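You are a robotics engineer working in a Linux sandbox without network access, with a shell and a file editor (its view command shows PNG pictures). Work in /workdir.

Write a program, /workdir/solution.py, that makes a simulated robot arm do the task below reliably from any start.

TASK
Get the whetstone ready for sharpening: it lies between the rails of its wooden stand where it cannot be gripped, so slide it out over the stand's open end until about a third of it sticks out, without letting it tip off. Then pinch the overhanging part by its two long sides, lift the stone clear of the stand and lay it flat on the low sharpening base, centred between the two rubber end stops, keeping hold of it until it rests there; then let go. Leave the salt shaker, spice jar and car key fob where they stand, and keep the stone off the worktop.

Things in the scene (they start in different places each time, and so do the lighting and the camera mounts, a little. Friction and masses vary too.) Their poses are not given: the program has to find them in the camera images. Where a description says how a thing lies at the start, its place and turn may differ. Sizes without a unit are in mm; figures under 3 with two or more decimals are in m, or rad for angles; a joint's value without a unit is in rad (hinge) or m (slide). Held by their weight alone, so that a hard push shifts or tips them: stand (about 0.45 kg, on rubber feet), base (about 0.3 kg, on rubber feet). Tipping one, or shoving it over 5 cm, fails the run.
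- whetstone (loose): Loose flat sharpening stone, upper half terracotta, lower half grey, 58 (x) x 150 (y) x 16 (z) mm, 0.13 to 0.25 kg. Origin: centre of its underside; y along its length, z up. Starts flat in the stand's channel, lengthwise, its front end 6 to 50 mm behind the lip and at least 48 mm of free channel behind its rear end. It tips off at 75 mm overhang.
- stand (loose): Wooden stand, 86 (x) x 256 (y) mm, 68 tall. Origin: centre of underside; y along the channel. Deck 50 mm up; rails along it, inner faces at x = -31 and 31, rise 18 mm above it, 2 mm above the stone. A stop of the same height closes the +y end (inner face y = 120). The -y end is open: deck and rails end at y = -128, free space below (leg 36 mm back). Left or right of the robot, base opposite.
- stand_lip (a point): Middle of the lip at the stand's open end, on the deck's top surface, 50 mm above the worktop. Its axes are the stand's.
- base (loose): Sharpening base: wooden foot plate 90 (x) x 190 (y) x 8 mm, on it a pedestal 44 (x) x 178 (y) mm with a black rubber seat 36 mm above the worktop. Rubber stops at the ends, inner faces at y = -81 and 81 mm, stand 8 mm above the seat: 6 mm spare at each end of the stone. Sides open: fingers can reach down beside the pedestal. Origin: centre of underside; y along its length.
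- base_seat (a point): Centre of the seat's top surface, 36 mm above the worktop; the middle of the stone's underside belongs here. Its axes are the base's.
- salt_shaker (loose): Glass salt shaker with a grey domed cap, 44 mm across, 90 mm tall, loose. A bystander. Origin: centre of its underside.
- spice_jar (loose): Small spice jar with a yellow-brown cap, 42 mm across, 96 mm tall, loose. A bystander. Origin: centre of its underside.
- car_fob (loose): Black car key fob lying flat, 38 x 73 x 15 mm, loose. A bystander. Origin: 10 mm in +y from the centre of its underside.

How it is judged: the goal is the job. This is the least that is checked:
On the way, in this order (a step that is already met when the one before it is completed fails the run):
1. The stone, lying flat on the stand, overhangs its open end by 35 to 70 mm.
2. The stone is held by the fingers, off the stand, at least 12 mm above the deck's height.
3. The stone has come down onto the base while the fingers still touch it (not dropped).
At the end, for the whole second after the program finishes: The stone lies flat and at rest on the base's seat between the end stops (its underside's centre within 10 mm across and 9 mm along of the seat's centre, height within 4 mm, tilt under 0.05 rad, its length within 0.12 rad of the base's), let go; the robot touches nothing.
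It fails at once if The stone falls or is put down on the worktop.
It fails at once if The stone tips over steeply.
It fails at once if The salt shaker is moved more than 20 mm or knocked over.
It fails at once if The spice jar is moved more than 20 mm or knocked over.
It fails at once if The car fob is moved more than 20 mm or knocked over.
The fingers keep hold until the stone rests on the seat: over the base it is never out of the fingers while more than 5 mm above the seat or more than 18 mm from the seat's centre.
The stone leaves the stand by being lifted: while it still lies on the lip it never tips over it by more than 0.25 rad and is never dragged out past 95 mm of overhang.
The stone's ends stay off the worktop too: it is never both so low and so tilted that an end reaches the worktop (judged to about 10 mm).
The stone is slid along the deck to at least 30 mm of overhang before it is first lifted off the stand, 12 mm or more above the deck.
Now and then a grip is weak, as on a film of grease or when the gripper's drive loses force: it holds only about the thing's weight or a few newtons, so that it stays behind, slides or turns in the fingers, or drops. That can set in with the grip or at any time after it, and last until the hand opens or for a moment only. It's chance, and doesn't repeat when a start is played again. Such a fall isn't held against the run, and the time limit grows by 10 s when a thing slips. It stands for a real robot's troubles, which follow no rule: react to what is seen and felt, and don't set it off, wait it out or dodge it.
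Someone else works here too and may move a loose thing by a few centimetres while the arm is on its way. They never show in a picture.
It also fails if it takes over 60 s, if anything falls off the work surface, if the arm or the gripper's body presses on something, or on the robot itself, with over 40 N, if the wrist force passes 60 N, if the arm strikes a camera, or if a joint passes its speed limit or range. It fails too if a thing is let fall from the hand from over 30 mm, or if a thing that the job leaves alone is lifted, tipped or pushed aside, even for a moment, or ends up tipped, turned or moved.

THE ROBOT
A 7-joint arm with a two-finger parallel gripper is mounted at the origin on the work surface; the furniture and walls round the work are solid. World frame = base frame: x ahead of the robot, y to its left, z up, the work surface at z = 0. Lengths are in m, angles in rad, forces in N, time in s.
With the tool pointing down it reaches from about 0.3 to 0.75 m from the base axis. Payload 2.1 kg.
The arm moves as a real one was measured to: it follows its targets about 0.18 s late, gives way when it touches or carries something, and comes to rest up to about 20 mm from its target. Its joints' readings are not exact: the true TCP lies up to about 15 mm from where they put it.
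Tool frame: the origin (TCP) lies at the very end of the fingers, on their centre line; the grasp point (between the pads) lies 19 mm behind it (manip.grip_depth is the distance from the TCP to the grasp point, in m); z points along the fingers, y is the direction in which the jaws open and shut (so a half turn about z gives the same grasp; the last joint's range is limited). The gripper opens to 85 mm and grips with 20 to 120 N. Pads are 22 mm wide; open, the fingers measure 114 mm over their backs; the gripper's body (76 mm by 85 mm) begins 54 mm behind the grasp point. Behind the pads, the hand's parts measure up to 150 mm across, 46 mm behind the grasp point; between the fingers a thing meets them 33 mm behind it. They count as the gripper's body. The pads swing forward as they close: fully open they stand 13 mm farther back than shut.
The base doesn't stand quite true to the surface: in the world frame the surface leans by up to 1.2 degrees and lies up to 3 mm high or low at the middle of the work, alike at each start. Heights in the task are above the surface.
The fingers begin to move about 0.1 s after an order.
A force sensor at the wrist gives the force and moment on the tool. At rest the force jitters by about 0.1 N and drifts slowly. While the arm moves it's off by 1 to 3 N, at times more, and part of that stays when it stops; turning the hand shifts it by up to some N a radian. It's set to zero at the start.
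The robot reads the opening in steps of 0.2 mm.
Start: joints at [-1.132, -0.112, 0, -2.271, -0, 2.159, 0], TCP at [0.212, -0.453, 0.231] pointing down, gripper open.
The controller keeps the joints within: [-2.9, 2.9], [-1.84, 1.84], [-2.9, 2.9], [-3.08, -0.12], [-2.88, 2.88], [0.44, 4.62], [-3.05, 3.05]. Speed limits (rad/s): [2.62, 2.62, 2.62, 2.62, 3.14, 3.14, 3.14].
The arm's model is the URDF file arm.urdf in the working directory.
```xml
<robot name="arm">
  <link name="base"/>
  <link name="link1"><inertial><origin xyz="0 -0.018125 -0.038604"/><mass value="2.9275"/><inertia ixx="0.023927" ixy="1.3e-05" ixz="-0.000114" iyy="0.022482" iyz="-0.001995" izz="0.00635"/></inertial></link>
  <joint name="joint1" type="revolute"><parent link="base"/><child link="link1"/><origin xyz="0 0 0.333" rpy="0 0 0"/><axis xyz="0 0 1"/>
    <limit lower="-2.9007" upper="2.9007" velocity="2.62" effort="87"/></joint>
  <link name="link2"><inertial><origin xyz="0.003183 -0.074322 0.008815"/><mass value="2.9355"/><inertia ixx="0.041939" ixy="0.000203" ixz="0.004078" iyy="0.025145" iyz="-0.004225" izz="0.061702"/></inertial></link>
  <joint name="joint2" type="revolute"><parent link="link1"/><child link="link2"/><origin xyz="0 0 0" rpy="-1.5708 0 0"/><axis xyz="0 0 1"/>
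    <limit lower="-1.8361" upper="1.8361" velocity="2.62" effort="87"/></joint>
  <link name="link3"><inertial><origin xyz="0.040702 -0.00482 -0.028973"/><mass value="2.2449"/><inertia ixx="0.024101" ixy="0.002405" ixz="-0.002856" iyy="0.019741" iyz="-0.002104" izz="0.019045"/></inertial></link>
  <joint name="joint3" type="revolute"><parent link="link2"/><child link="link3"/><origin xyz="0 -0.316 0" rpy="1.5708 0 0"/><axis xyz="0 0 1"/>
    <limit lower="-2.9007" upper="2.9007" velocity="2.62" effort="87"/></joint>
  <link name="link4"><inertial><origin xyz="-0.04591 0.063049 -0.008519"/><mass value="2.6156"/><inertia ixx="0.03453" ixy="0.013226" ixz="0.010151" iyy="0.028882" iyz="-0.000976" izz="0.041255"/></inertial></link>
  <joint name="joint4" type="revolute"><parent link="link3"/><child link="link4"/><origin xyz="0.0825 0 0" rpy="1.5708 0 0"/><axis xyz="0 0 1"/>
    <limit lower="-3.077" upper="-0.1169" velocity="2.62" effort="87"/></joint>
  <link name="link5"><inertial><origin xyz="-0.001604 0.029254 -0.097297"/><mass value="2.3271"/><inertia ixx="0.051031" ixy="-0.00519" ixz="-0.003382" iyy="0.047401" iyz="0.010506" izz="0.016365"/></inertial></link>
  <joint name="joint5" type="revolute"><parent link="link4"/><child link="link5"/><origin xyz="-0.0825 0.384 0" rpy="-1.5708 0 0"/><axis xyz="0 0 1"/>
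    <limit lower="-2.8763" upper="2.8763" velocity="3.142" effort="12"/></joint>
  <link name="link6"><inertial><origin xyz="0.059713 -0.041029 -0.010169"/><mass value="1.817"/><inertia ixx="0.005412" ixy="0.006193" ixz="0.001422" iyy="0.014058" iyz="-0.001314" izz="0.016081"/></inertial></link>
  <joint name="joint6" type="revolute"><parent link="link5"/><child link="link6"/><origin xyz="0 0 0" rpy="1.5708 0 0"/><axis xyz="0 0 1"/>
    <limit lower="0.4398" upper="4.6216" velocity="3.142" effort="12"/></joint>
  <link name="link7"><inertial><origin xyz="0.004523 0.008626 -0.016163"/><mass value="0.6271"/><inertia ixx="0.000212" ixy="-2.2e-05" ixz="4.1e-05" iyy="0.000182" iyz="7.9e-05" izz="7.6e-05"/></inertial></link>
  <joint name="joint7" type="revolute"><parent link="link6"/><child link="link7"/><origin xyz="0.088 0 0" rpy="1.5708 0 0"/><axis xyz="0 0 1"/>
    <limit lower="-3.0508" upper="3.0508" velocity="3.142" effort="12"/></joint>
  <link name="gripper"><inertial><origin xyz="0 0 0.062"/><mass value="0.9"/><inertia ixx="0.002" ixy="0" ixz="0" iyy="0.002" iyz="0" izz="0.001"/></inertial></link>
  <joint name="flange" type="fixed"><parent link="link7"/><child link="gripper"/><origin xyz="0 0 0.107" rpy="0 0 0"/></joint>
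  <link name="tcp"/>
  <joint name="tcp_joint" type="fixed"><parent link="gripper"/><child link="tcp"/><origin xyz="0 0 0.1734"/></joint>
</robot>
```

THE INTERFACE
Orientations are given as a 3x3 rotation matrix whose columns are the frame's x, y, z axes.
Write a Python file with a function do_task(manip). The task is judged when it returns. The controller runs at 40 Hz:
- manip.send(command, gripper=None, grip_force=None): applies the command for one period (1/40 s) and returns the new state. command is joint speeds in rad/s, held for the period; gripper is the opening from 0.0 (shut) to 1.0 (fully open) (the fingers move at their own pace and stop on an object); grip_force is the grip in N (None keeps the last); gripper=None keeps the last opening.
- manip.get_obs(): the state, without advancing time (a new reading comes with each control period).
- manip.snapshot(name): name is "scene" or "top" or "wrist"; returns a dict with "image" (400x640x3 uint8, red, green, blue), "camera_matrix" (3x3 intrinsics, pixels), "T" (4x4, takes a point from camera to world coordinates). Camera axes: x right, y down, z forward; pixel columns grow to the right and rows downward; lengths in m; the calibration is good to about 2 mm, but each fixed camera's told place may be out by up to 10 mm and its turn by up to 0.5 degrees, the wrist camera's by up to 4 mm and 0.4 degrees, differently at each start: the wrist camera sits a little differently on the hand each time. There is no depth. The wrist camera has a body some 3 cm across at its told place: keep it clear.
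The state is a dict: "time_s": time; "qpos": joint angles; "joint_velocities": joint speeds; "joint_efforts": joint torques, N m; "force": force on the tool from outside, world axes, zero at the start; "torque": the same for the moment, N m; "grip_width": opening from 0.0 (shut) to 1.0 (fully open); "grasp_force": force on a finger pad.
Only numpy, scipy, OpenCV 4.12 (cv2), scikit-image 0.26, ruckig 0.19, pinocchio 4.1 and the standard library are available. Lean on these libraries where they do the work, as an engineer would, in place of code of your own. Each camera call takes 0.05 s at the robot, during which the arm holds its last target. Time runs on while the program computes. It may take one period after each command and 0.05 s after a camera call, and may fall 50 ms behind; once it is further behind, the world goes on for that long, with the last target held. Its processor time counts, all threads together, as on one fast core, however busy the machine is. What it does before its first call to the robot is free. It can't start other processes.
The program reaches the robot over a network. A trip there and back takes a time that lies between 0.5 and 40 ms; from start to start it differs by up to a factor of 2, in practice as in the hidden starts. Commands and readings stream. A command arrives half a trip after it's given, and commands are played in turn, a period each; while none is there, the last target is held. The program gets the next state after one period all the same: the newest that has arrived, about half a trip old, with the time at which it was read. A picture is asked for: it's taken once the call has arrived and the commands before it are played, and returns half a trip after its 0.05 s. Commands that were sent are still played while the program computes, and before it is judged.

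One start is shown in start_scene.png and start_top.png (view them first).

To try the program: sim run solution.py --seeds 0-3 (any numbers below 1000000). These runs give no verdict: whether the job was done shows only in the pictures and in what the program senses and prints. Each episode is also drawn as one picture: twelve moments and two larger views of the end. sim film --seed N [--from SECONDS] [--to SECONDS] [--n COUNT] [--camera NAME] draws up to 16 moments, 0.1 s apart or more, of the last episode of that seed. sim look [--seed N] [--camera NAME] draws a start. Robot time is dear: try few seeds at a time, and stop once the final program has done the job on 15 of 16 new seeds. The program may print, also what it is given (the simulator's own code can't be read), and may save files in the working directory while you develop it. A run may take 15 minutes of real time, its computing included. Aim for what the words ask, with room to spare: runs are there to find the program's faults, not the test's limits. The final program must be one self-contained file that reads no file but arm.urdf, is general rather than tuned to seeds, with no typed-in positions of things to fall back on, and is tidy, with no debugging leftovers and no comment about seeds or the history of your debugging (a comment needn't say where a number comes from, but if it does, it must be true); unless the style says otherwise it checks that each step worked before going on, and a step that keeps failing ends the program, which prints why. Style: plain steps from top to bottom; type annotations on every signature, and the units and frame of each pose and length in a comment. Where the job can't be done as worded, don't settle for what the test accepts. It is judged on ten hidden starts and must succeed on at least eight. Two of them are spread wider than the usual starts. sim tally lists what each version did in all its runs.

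```bash
cd /workdir; ls -la; sim --help; nproc; python3 --version
```

View /workdir/start_scene.png

View /workdir/start_top.png

```text
total 760
drwxr-xr-x  3 agent agent   4096 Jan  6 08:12 .
drwxr-xr-x 23 root  root    4096 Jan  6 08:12 ..
-rw-r--r--  1 agent agent   3548 Jan  1  1970 arm.urdf
drwxr-xr-x  2 agent agent   4096 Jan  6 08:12 pics
-rw-r--r--  1 agent agent 333361 Jan  1  1970 start_scene.png
-rw-r--r--  1 agent agent 422078 Jan  1  1970 start_top.png
usage: sim [-h] {run,look,film,tally} ...

positional arguments:
  {run,look,film,tally}

options:
  -h, --help            show this help message and exit
4
Python 3.13.15
```

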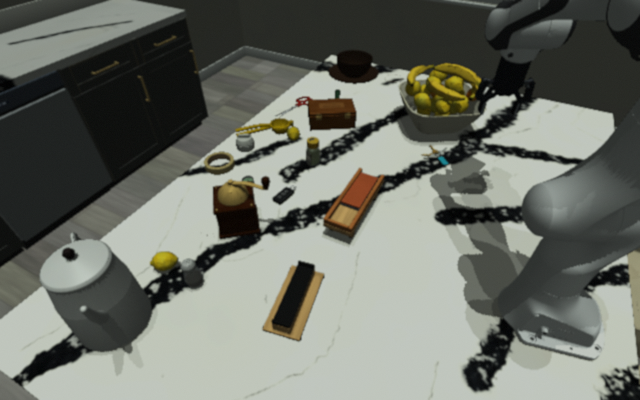

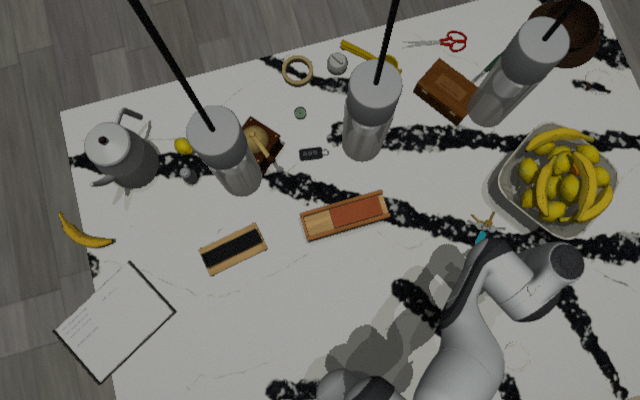

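```bash
cd /workdir; for c in run look film tally; do sim $c --help; done; ls pics; python3 -c "import matplotlib, PIL; print('ok')"; pip list 2>/dev/null
```

```text
usage: sim run [-h] [--seeds SEEDS] [--film] program

positional arguments:
  program

options:
  -h, --help     show this help message and exit
  --seeds SEEDS
  --film
usage: sim look [-h] [--seed SEED] [--camera CAMERA]

options:
  -h, --help       show this help message and exit
  --seed SEED
  --camera CAMERA
usage: sim film [-h] [--seed SEED] [--from START] [--to STOP] [--n N]
                [--camera CAMERA]

options:
  -h, --help       show this help message and exit
  --seed SEED
  --from START
  --to STOP
  --n N
  --camera CAMERA
usage: sim tally [-h] [program]

positional arguments:
  program

options:
  -h, --help  show this help message and exit
Traceback (most recent call last):
  File "<string>", line 1, in <module>
    import matplotlib, PIL; print('ok')
    ^^^^^^^^^^^^^^^^^^^^^^
ModuleNotFoundError: No module named 'matplotlib'
```

```bash
cd /workdir; for s in 1 2 3 4 5 6 7 8; do sim look --seed $s; done; sim look --seed 1 --camera wrist; ls pics
```

```text
picture: /workdir/pics/look_1.png
picture: /workdir/pics/look_2.png
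picture: /workdir/pics/look_3.png
picture: /workdir/pics/look_4.png
picture: /workdir/pics/look_5.png
picture: /workdir/pics/look_6.png
picture: /workdir/pics/look_7.png
picture: /workdir/pics/look_8.png
picture: /workdir/pics/look_9.png
look_1.png
look_2.png
look_3.png
look_4.png
look_5.png
look_6.png
look_7.png
look_8.png
look_9.png
```

View /workdir/pics/look_1.png

View /workdir/pics/look_9.png

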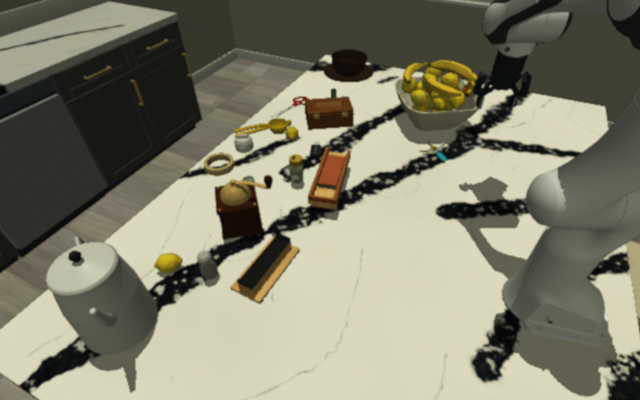

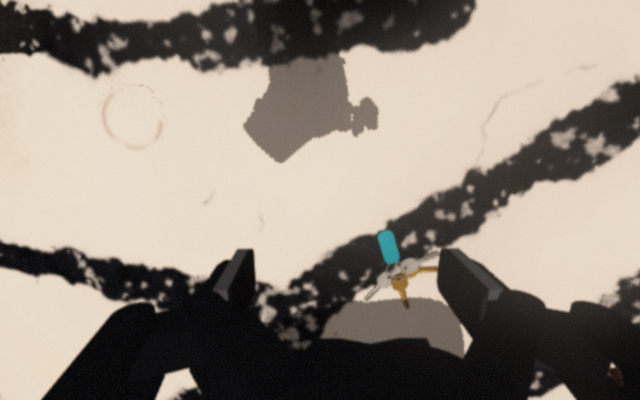

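```bash
cd /workdir; for s in 1 2 3 4 5 6 7 8 9 10 11 12; do sim look --seed $s --camera top; done; python3 -c "
import cv2,numpy as np
ims=[cv2.imread(f'pics/look_{i}.png') for i in range(10,22)]
cv2.imwrite('m.png',np.vstack([np.hstack(ims[i:i+3]) for i in range(0,12,3)]))"
```

View /workdir/m.png

```text
picture: /workdir/pics/look_10.png
picture: /workdir/pics/look_11.png
picture: /workdir/pics/look_12.png
picture: /workdir/pics/look_13.png
picture: /workdir/pics/look_14.png
picture: /workdir/pics/look_15.png
picture: /workdir/pics/look_16.png
picture: /workdir/pics/look_17.png
picture: /workdir/pics/look_18.png
picture: /workdir/pics/look_19.png
picture: /workdir/pics/look_20.png
picture: /workdir/pics/look_21.png
```

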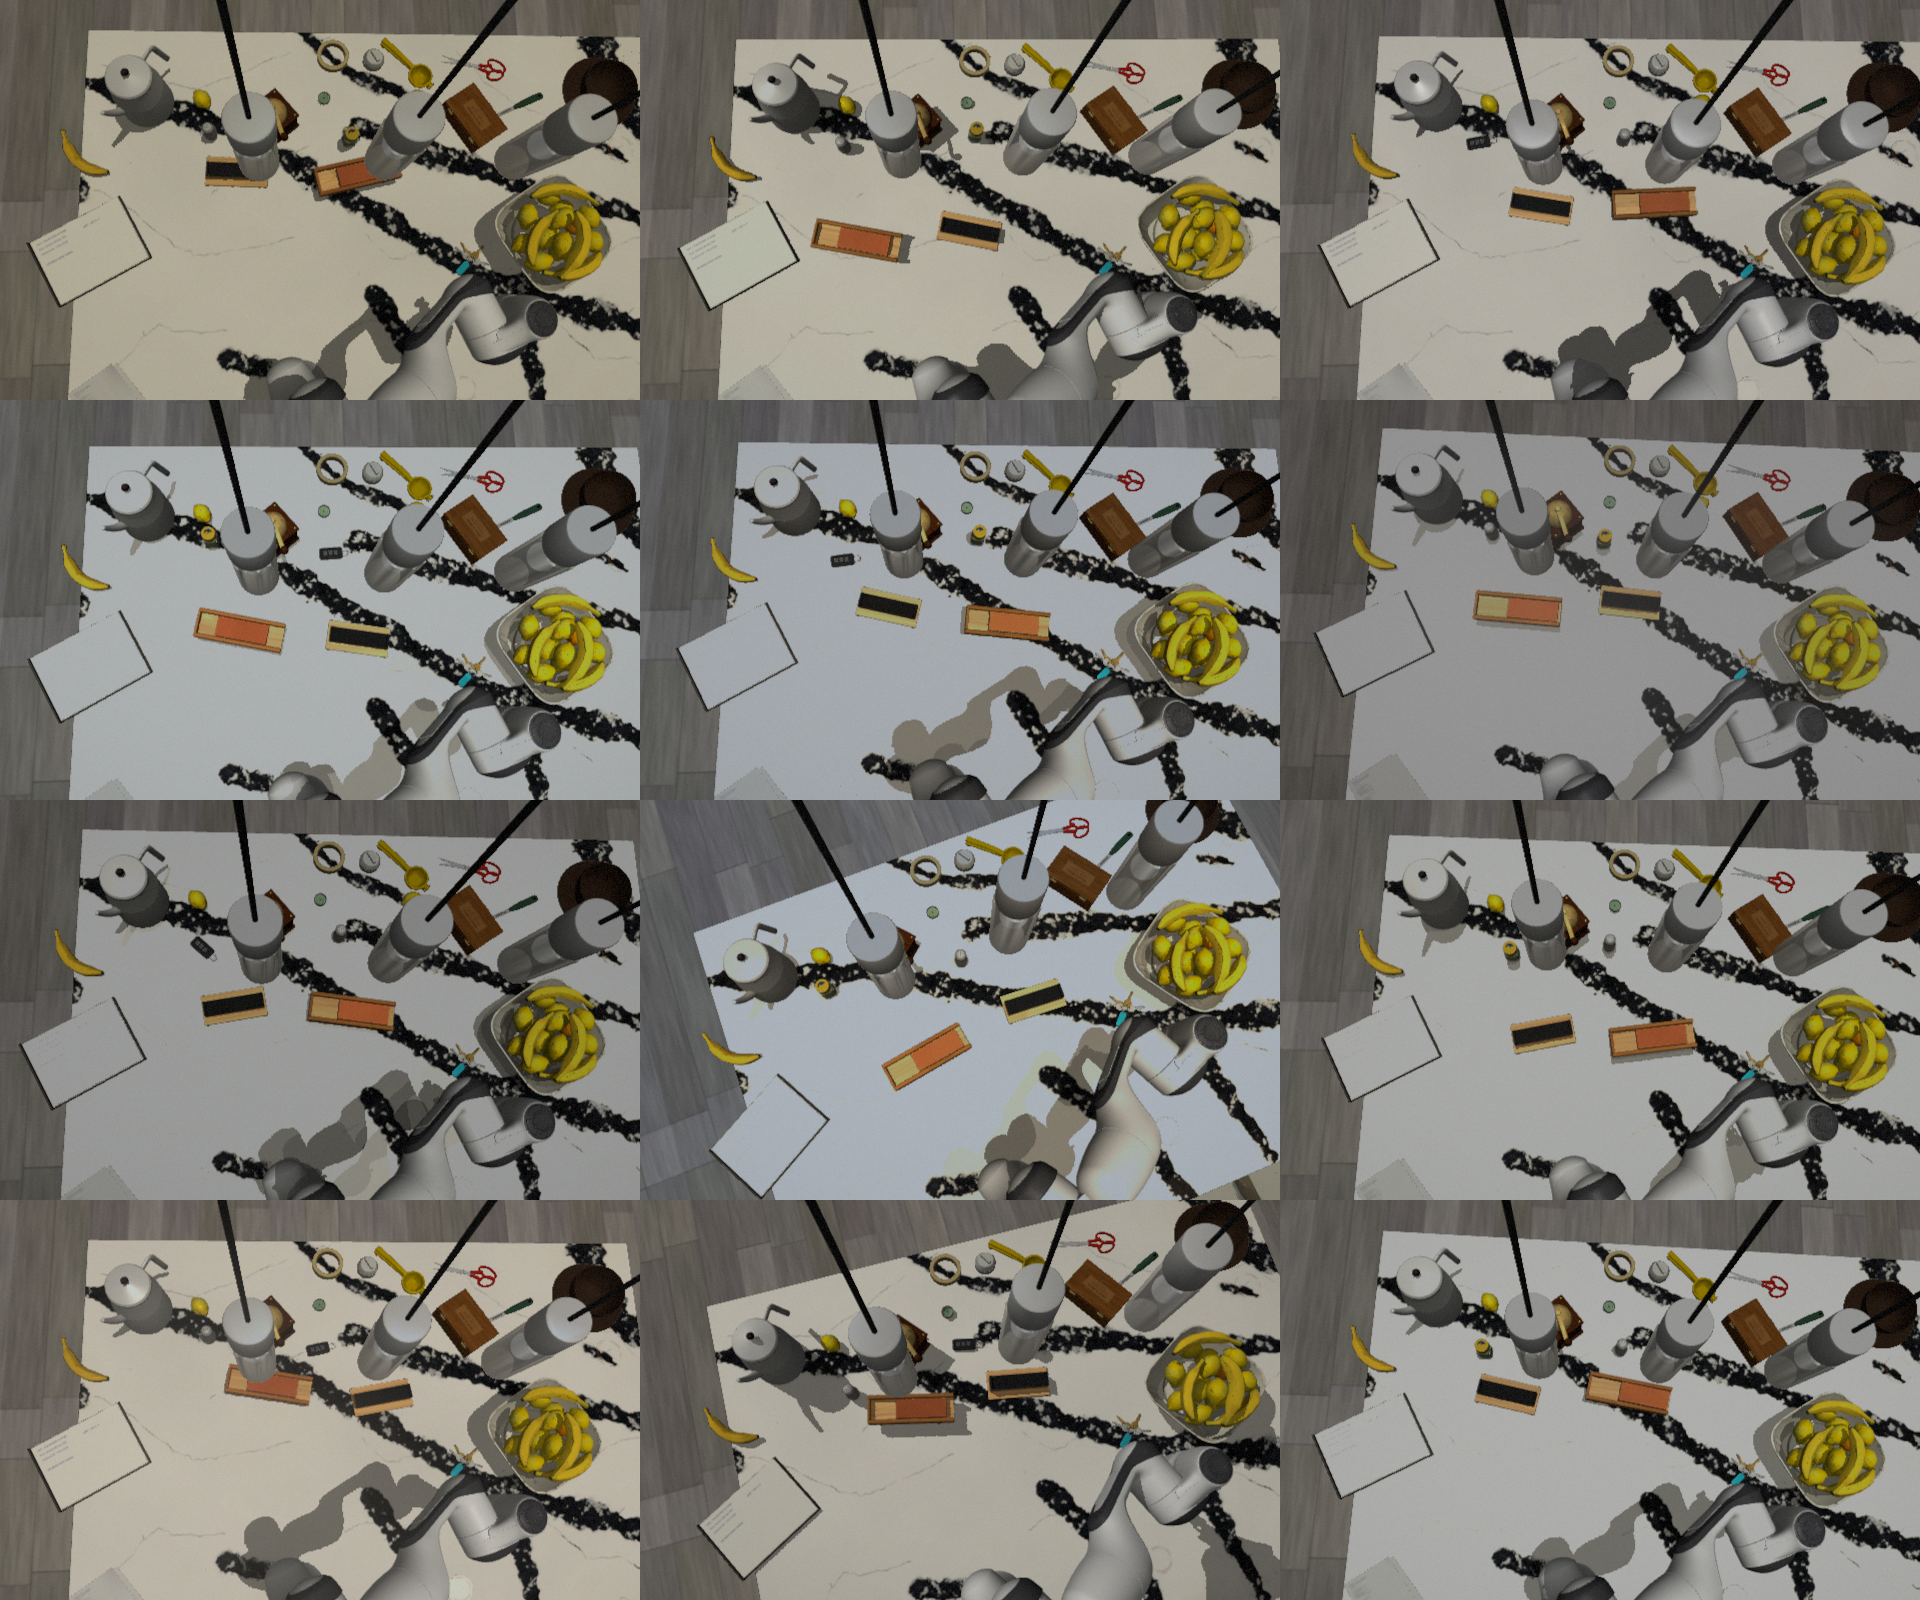

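```bash
cd /workdir; mkdir -p dev data; cat > dev/probe0.py <<'E'
import pickle, numpy as np, hashlib
def do_task(manip):
    d={n:manip.snapshot(n) for n in ("scene","top","wrist")}
    d['obs']=manip.get_obs()
    h=hashlib.md5(d['top']['image'].tobytes()).hexdigest()[:6]
    pickle.dump(d,open(f'/workdir/data/start_{h}.pkl','wb'))
    np.set_printoptions(precision=4,suppress=True)
    print(h, manip.grip_depth, [a for a in dir(manip) if a[0]!='_'])
    for n in ("scene","top","wrist"): print(n,d[n]['camera_matrix'],d[n]['T'],list(d[n]))
    print(d['obs'])
E
time sim run dev/probe0.py --seeds 1-2; ls data pics
```

```text
seed 1: ran (1.52 s)
  peaks (forces smoothed over 0.04 s; joint_speed as a share of its limit): {'wrist_N': 0.07, 'joint_speed': 0.0}
  printed:
    8a2b91 0.0187 ['IKError', 'get_obs', 'grip_depth', 'send', 'snapshot']
    scene [[373.7441   0.     322.1732]
     [  0.     373.7441 203.8579]
     [  0.       0.       1.    ]] [[-0.9025 -0.285   0.3229  0.2403]
     [-0.4302  0.633  -0.6437  0.6535]
     [-0.021  -0.7198 -0.6938  0.7938]
     [ 0.      0.      0.      1.    ]] ['image', 'camera_matrix', 'T']
    top [[519.0929   0.     320.6902]
     [  0.     519.0929 196.9768]
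     [  0.       0.       1.    ]] [[-0.0194 -0.9857  0.1674  0.2778]
     [-0.9989  0.0117 -0.0465  0.0235]
     [ 0.0438 -0.1681 -0.9848  1.5726]
     [ 0.      0.      0.      1.    ]] ['image', 'camera_matrix', 'T']
    wrist [[304.4753   0.     315.5244]
     [  0.     304.4753 197.9025]
     [  0.       0.       1.    ]] [[ 0.9055  0.4097  0.1105  0.1692]
     [ 0.4243 -0.8746 -0.2346 -0.4   ]
     [ 0.0006  0.2594 -0.9658  0.3721]
     [ 0.      0.      0.      1.    ]] ['image', 'camera_matrix', 'T']
    {'time_s': 0.2083, 'qpos': array([-1.132 , -0.1102,  0.    , -2.2725,  0.    ,  2.159 , -0.    ]), 'joint_velocities': array([-0.0008, -0.002 , -0.0018, -0.0015,  0.0009,  0.0004,  0.0005]), 'joint_efforts': array([ -0.4377, -27.1268,  -0.5764,  23.2079,   0.6609,   2.498 ,
             0.0136]), 'force': array([-0.0157, -0.0435, -0.0594]), 'torque': array([-0.0009, -0.0053,  0.0064]), 'grasp_force': 0.0, 'grip_width': 0.9993442622950818}
seed 2: ran (1.49 s)
  peaks (forces smoothed over 0.04 s; joint_speed as a share of its limit): {'wrist_N': 0.07, 'joint_speed': 0.0}
  printed:
    c76dc7 0.0187 ['IKError', 'get_obs', 'grip_depth', 'send', 'snapshot']
    scene [[373.7441   0.     322.1732]
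     [  0.     373.7441 203.8579]
     [  0.       0.       1.    ]] [[-0.9078 -0.2819  0.3105  0.2164]
     [-0.4191  0.6369 -0.6471  0.6368]
     [-0.0154 -0.7176 -0.6963  0.7991]
     [ 0.      0.      0.      1.    ]] ['image', 'camera_matrix', 'T']
    top [[519.0929   0.     320.6902]
     [  0.     519.0929 196.9768]
     [  0.       0.       1.    ]] [[-0.0303 -0.9821  0.1861  0.2672]
     [-0.9989  0.0233 -0.0395  0.0136]
     [ 0.0345 -0.1871 -0.9817  1.6057]
     [ 0.      0.      0.      1.    ]] ['image', 'camera_matrix', 'T']
    wrist [[304.4753   0.     315.5244]
     [  0.     304.4753 197.9025]
     [  0.       0.       1.    ]] [[ 0.9055  0.4097  0.1105  0.1692]
     [ 0.4243 -0.8746 -0.2346 -0.4   ]
     [ 0.0006  0.2594 -0.9658  0.3721]
     [ 0.      0.      0.      1.    ]] ['image', 'camera_matrix', 'T']
    {'time_s': 0.1833, 'qpos': array([-1.132 , -0.1102,  0.    , -2.2725, -0.    ,  2.159 ,  0.    ]), 'joint_velocities': array([ 0.0007, -0.0022,  0.0019,  0.0002,  0.0038,  0.0007, -0.0008]), 'joint_efforts': array([ -0.4328, -27.1296,  -0.5706,  23.221 ,   0.6664,   2.5043,
             0.0076]), 'force': array([-0.0555, -0.2003,  0.0723]), 'torque': array([-0.0049,  0.0002,  0.0058]), 'grasp_force': 0.0, 'grip_width': 0.9993442622950818}
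2 run
data:
start_8a2b91.pkl
start_c76dc7.pkl

pics:
look_1.png
look_10.png
look_11.png
look_12.png
look_13.png
look_14.png
look_15.png
look_16.png
look_17.png
look_18.png
look_19.png
look_2.png
look_20.png
look_21.png
look_3.png
look_4.png
look_5.png
look_6.png
look_7.png
look_8.png
look_9.png

real	0m4.315s
user	0m0.027s
sys	0m0.009s
```

```bash
cd /workdir; cat > dev/probe1.py <<'E'
import pickle, numpy as np, hashlib, pinocchio as pin
from scipy.spatial.transform import Rotation as Rot
M=pin.buildModelFromUrdf('arm.urdf'); D=M.createData(); F=M.getFrameId('tcp')
def fk(q):
    pin.framesForwardKinematics(M,D,q); return D.oMf[F].homogeneous.copy()
def ik(T,q):
    q=q.copy()
    for i in range(30):
        C=fk(q); e=np.r_[T[:3,3]-C[:3,3],pin.log3(T[:3,:3]@C[:3,:3].T)]
        if np.abs(e).max()<1e-6: break
        J=pin.computeFrameJacobian(M,D,q,F,pin.LOCAL_WORLD_ALIGNED); J[:,2]=0
        q+=J.T@np.linalg.solve(J@J.T+1e-6*np.eye(6),e)
    return q
def down(p,yaw):
    T=np.eye(4);c,s=np.cos(yaw),np.sin(yaw);T[:3,:3]=[[c,s,0],[s,-c,0],[0,0,-1]];T[:3,3]=p;return T
def do_task(manip):
    snaps=[];log=[]
    def snap(n):
        s=manip.snapshot(n);s['name']=n;s['obs']=manip.get_obs();snaps.append(s)
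    for n in ("scene","top","wrist"): snap(n)
    h=hashlib.md5(snaps[1]['image'].tobytes()).hexdigest()[:6]
    qt=np.array([-1.132, -0.112, 0, -2.271, -0, 2.159, 0.]);qt=manip.get_obs()['qpos'].copy()
    st=dict(qt=qt,yaw=-1.132,p=fk(qt)[:3,3])
    def move(p,yaw,T,hold=0.8,g=None):
        n=int(T*40);p=np.array(p)
        for i in range(1,n+int(hold*40)+1):
            u=min(1,i/n);s=u**3*(10-15*u+6*u*u)
            q=ik(down(st['p']+s*(p-st['p']),st['yaw']+s*(yaw-st['yaw'])),st['qt'])
            o=manip.send((q-st['qt'])*40,g);st['qt']=q;log.append((q,o))
        st['p']=p;st['yaw']=yaw
        print(p,(fk(o['qpos'])[:3,3]-p).round(4),(o['qpos']-q).round(4),o['force'].round(2))
    move([0.5,0,0.26],0,2.0);snap('wrist');snap('scene')
    move([0.5,-0.12,0.2],1.57,2.0);snap('wrist')
    move([0.5,-0.12,0.13],1.57,1.0,g=0.);snap('wrist')
    move([0.5,0.2,0.13],1.57,1.5,g=1.);snap('wrist')
    move([0.5,0.205,0.13],1.57,0.5)
    move([0.505,0.205,0.13],1.57,0.5)
    move([0.505,0.205,0.135],1.57,0.5)
    move([0.505,0.205,0.16],1.57,2.0,g=0.68);snap('wrist');snap('scene');snap('top')
    pickle.dump((snaps,log),open(f'/workdir/data/p1_{h}.pkl','wb'));print(h)
E
time sim run dev/probe1.py --seeds 3-4; ls data pics
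```

```text
seed 3: ran (18.44 s)
  peaks (forces smoothed over 0.04 s; joint_speed as a share of its limit): {'wrist_N': 1.57, 'joint_speed': 0.53}; upsets: ['base was moved 25 mm at 2.0 s']
  printed:
    [0.5  0.   0.26] [-0.0016  0.0022 -0.0052] [-0.0055 -0.0082  0.0103 -0.0256  0.      0.0286  0.0233] [-0.24 -0.14 -0.34]
    [ 0.5  -0.12  0.2 ] [-0.0028  0.0045 -0.0007] [ 0.0055  0.0014  0.0018  0.0036  0.     -0.0185  0.025 ] [-0.25 -0.21 -0.44]
    [ 0.5  -0.12  0.13] [-0.0013  0.0042 -0.0031] [ 0.0055  0.0105  0.0018  0.0091  0.     -0.0168  0.0249] [-0.29 -0.43 -0.51]
    [0.5  0.2  0.13] [-0.0043 -0.     -0.0034] [-0.0045 -0.0067  0.0072 -0.0211  0.      0.019  -0.0185] [-0.24 -0.29 -0.32]
    [0.5   0.205 0.13 ] [-0.0033 -0.0029 -0.0029] [-0.0101 -0.0089  0.0072 -0.0234  0.      0.0209 -0.0221] [-0.25 -0.35 -0.37]
    [0.505 0.205 0.13 ] [-0.0033 -0.0008 -0.0033] [-0.0066 -0.0081  0.0072 -0.0242  0.      0.0257 -0.0186] [-0.22 -0.39 -0.35]
    [0.505 0.205 0.135] [-0.0018 -0.0002 -0.0054] [-0.0066  0.0005  0.0072 -0.018   0.      0.0264 -0.0186] [-0.16 -0.16 -0.48]
    [0.505 0.205 0.16 ] [ 0.0013  0.001  -0.0099] [-0.0066  0.0174  0.0072 -0.0069  0.      0.0284 -0.0186] [-0.23 -0.33 -0.41]
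    d6e05f
seed 4: ran (18.56 s)
  peaks (forces smoothed over 0.04 s; joint_speed as a share of its limit): {'wrist_N': 1.57, 'joint_speed': 0.53}
  printed:
    [0.5  0.   0.26] [-0.0016  0.0022 -0.0052] [-0.0055 -0.0082  0.0103 -0.0256  0.      0.0285  0.0234] [0.33 0.15 0.01]
    [ 0.5  -0.12  0.2 ] [-0.0028  0.0045 -0.0007] [ 0.0055  0.0015  0.0017  0.0036  0.     -0.0185  0.025 ] [1.03 0.49 0.01]
    [ 0.5  -0.12  0.13] [-0.0013  0.0042 -0.0032] [ 0.0055  0.0105  0.0018  0.0091  0.     -0.0168  0.0249] [ 1.17  0.39 -0.09]
    [0.5  0.2  0.13] [-0.0043 -0.0001 -0.0034] [-0.0046 -0.0066  0.0071 -0.0211  0.      0.0189 -0.0185] [ 0.98  0.35 -0.08]
    [0.5   0.205 0.13 ] [-0.0033 -0.0029 -0.0029] [-0.0102 -0.0089  0.0071 -0.0233  0.      0.0209 -0.022 ] [0.87 0.41 0.08]
    [0.505 0.205 0.13 ] [-0.0033 -0.0009 -0.0033] [-0.0066 -0.0081  0.0071 -0.0242  0.      0.0257 -0.0186] [0.78 0.53 0.14]
    [0.505 0.205 0.135] [-0.0018 -0.0002 -0.0054] [-0.0066  0.0005  0.0071 -0.018   0.      0.0264 -0.0186] [ 1.07  0.45 -0.05]
    [0.505 0.205 0.16 ] [ 0.0013  0.001  -0.0099] [-0.0067  0.0174  0.0071 -0.0069 -0.      0.0284 -0.0186] [ 0.39  0.26 -0.17]
    6d03d7
seed 3 drawn, picture: /workdir/pics/film_4_3.png
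seed 4 drawn, picture: /workdir/pics/film_4_4.png
2 run
data:
p1_6d03d7.pkl
p1_d6e05f.pkl
start_8a2b91.pkl
start_c76dc7.pkl

pics:
film_4_3.png
film_4_4.png
look_1.png
look_10.png
look_11.png
look_12.png
look_13.png
look_14.png
look_15.png
look_16.png
look_17.png
look_18.png
look_19.png
look_2.png
look_20.png
look_21.png
look_3.png
look_4.png
look_5.png
look_6.png
look_7.png
look_8.png
look_9.png

real	0m23.622s
user	0m0.021s
sys	0m0.010s
```

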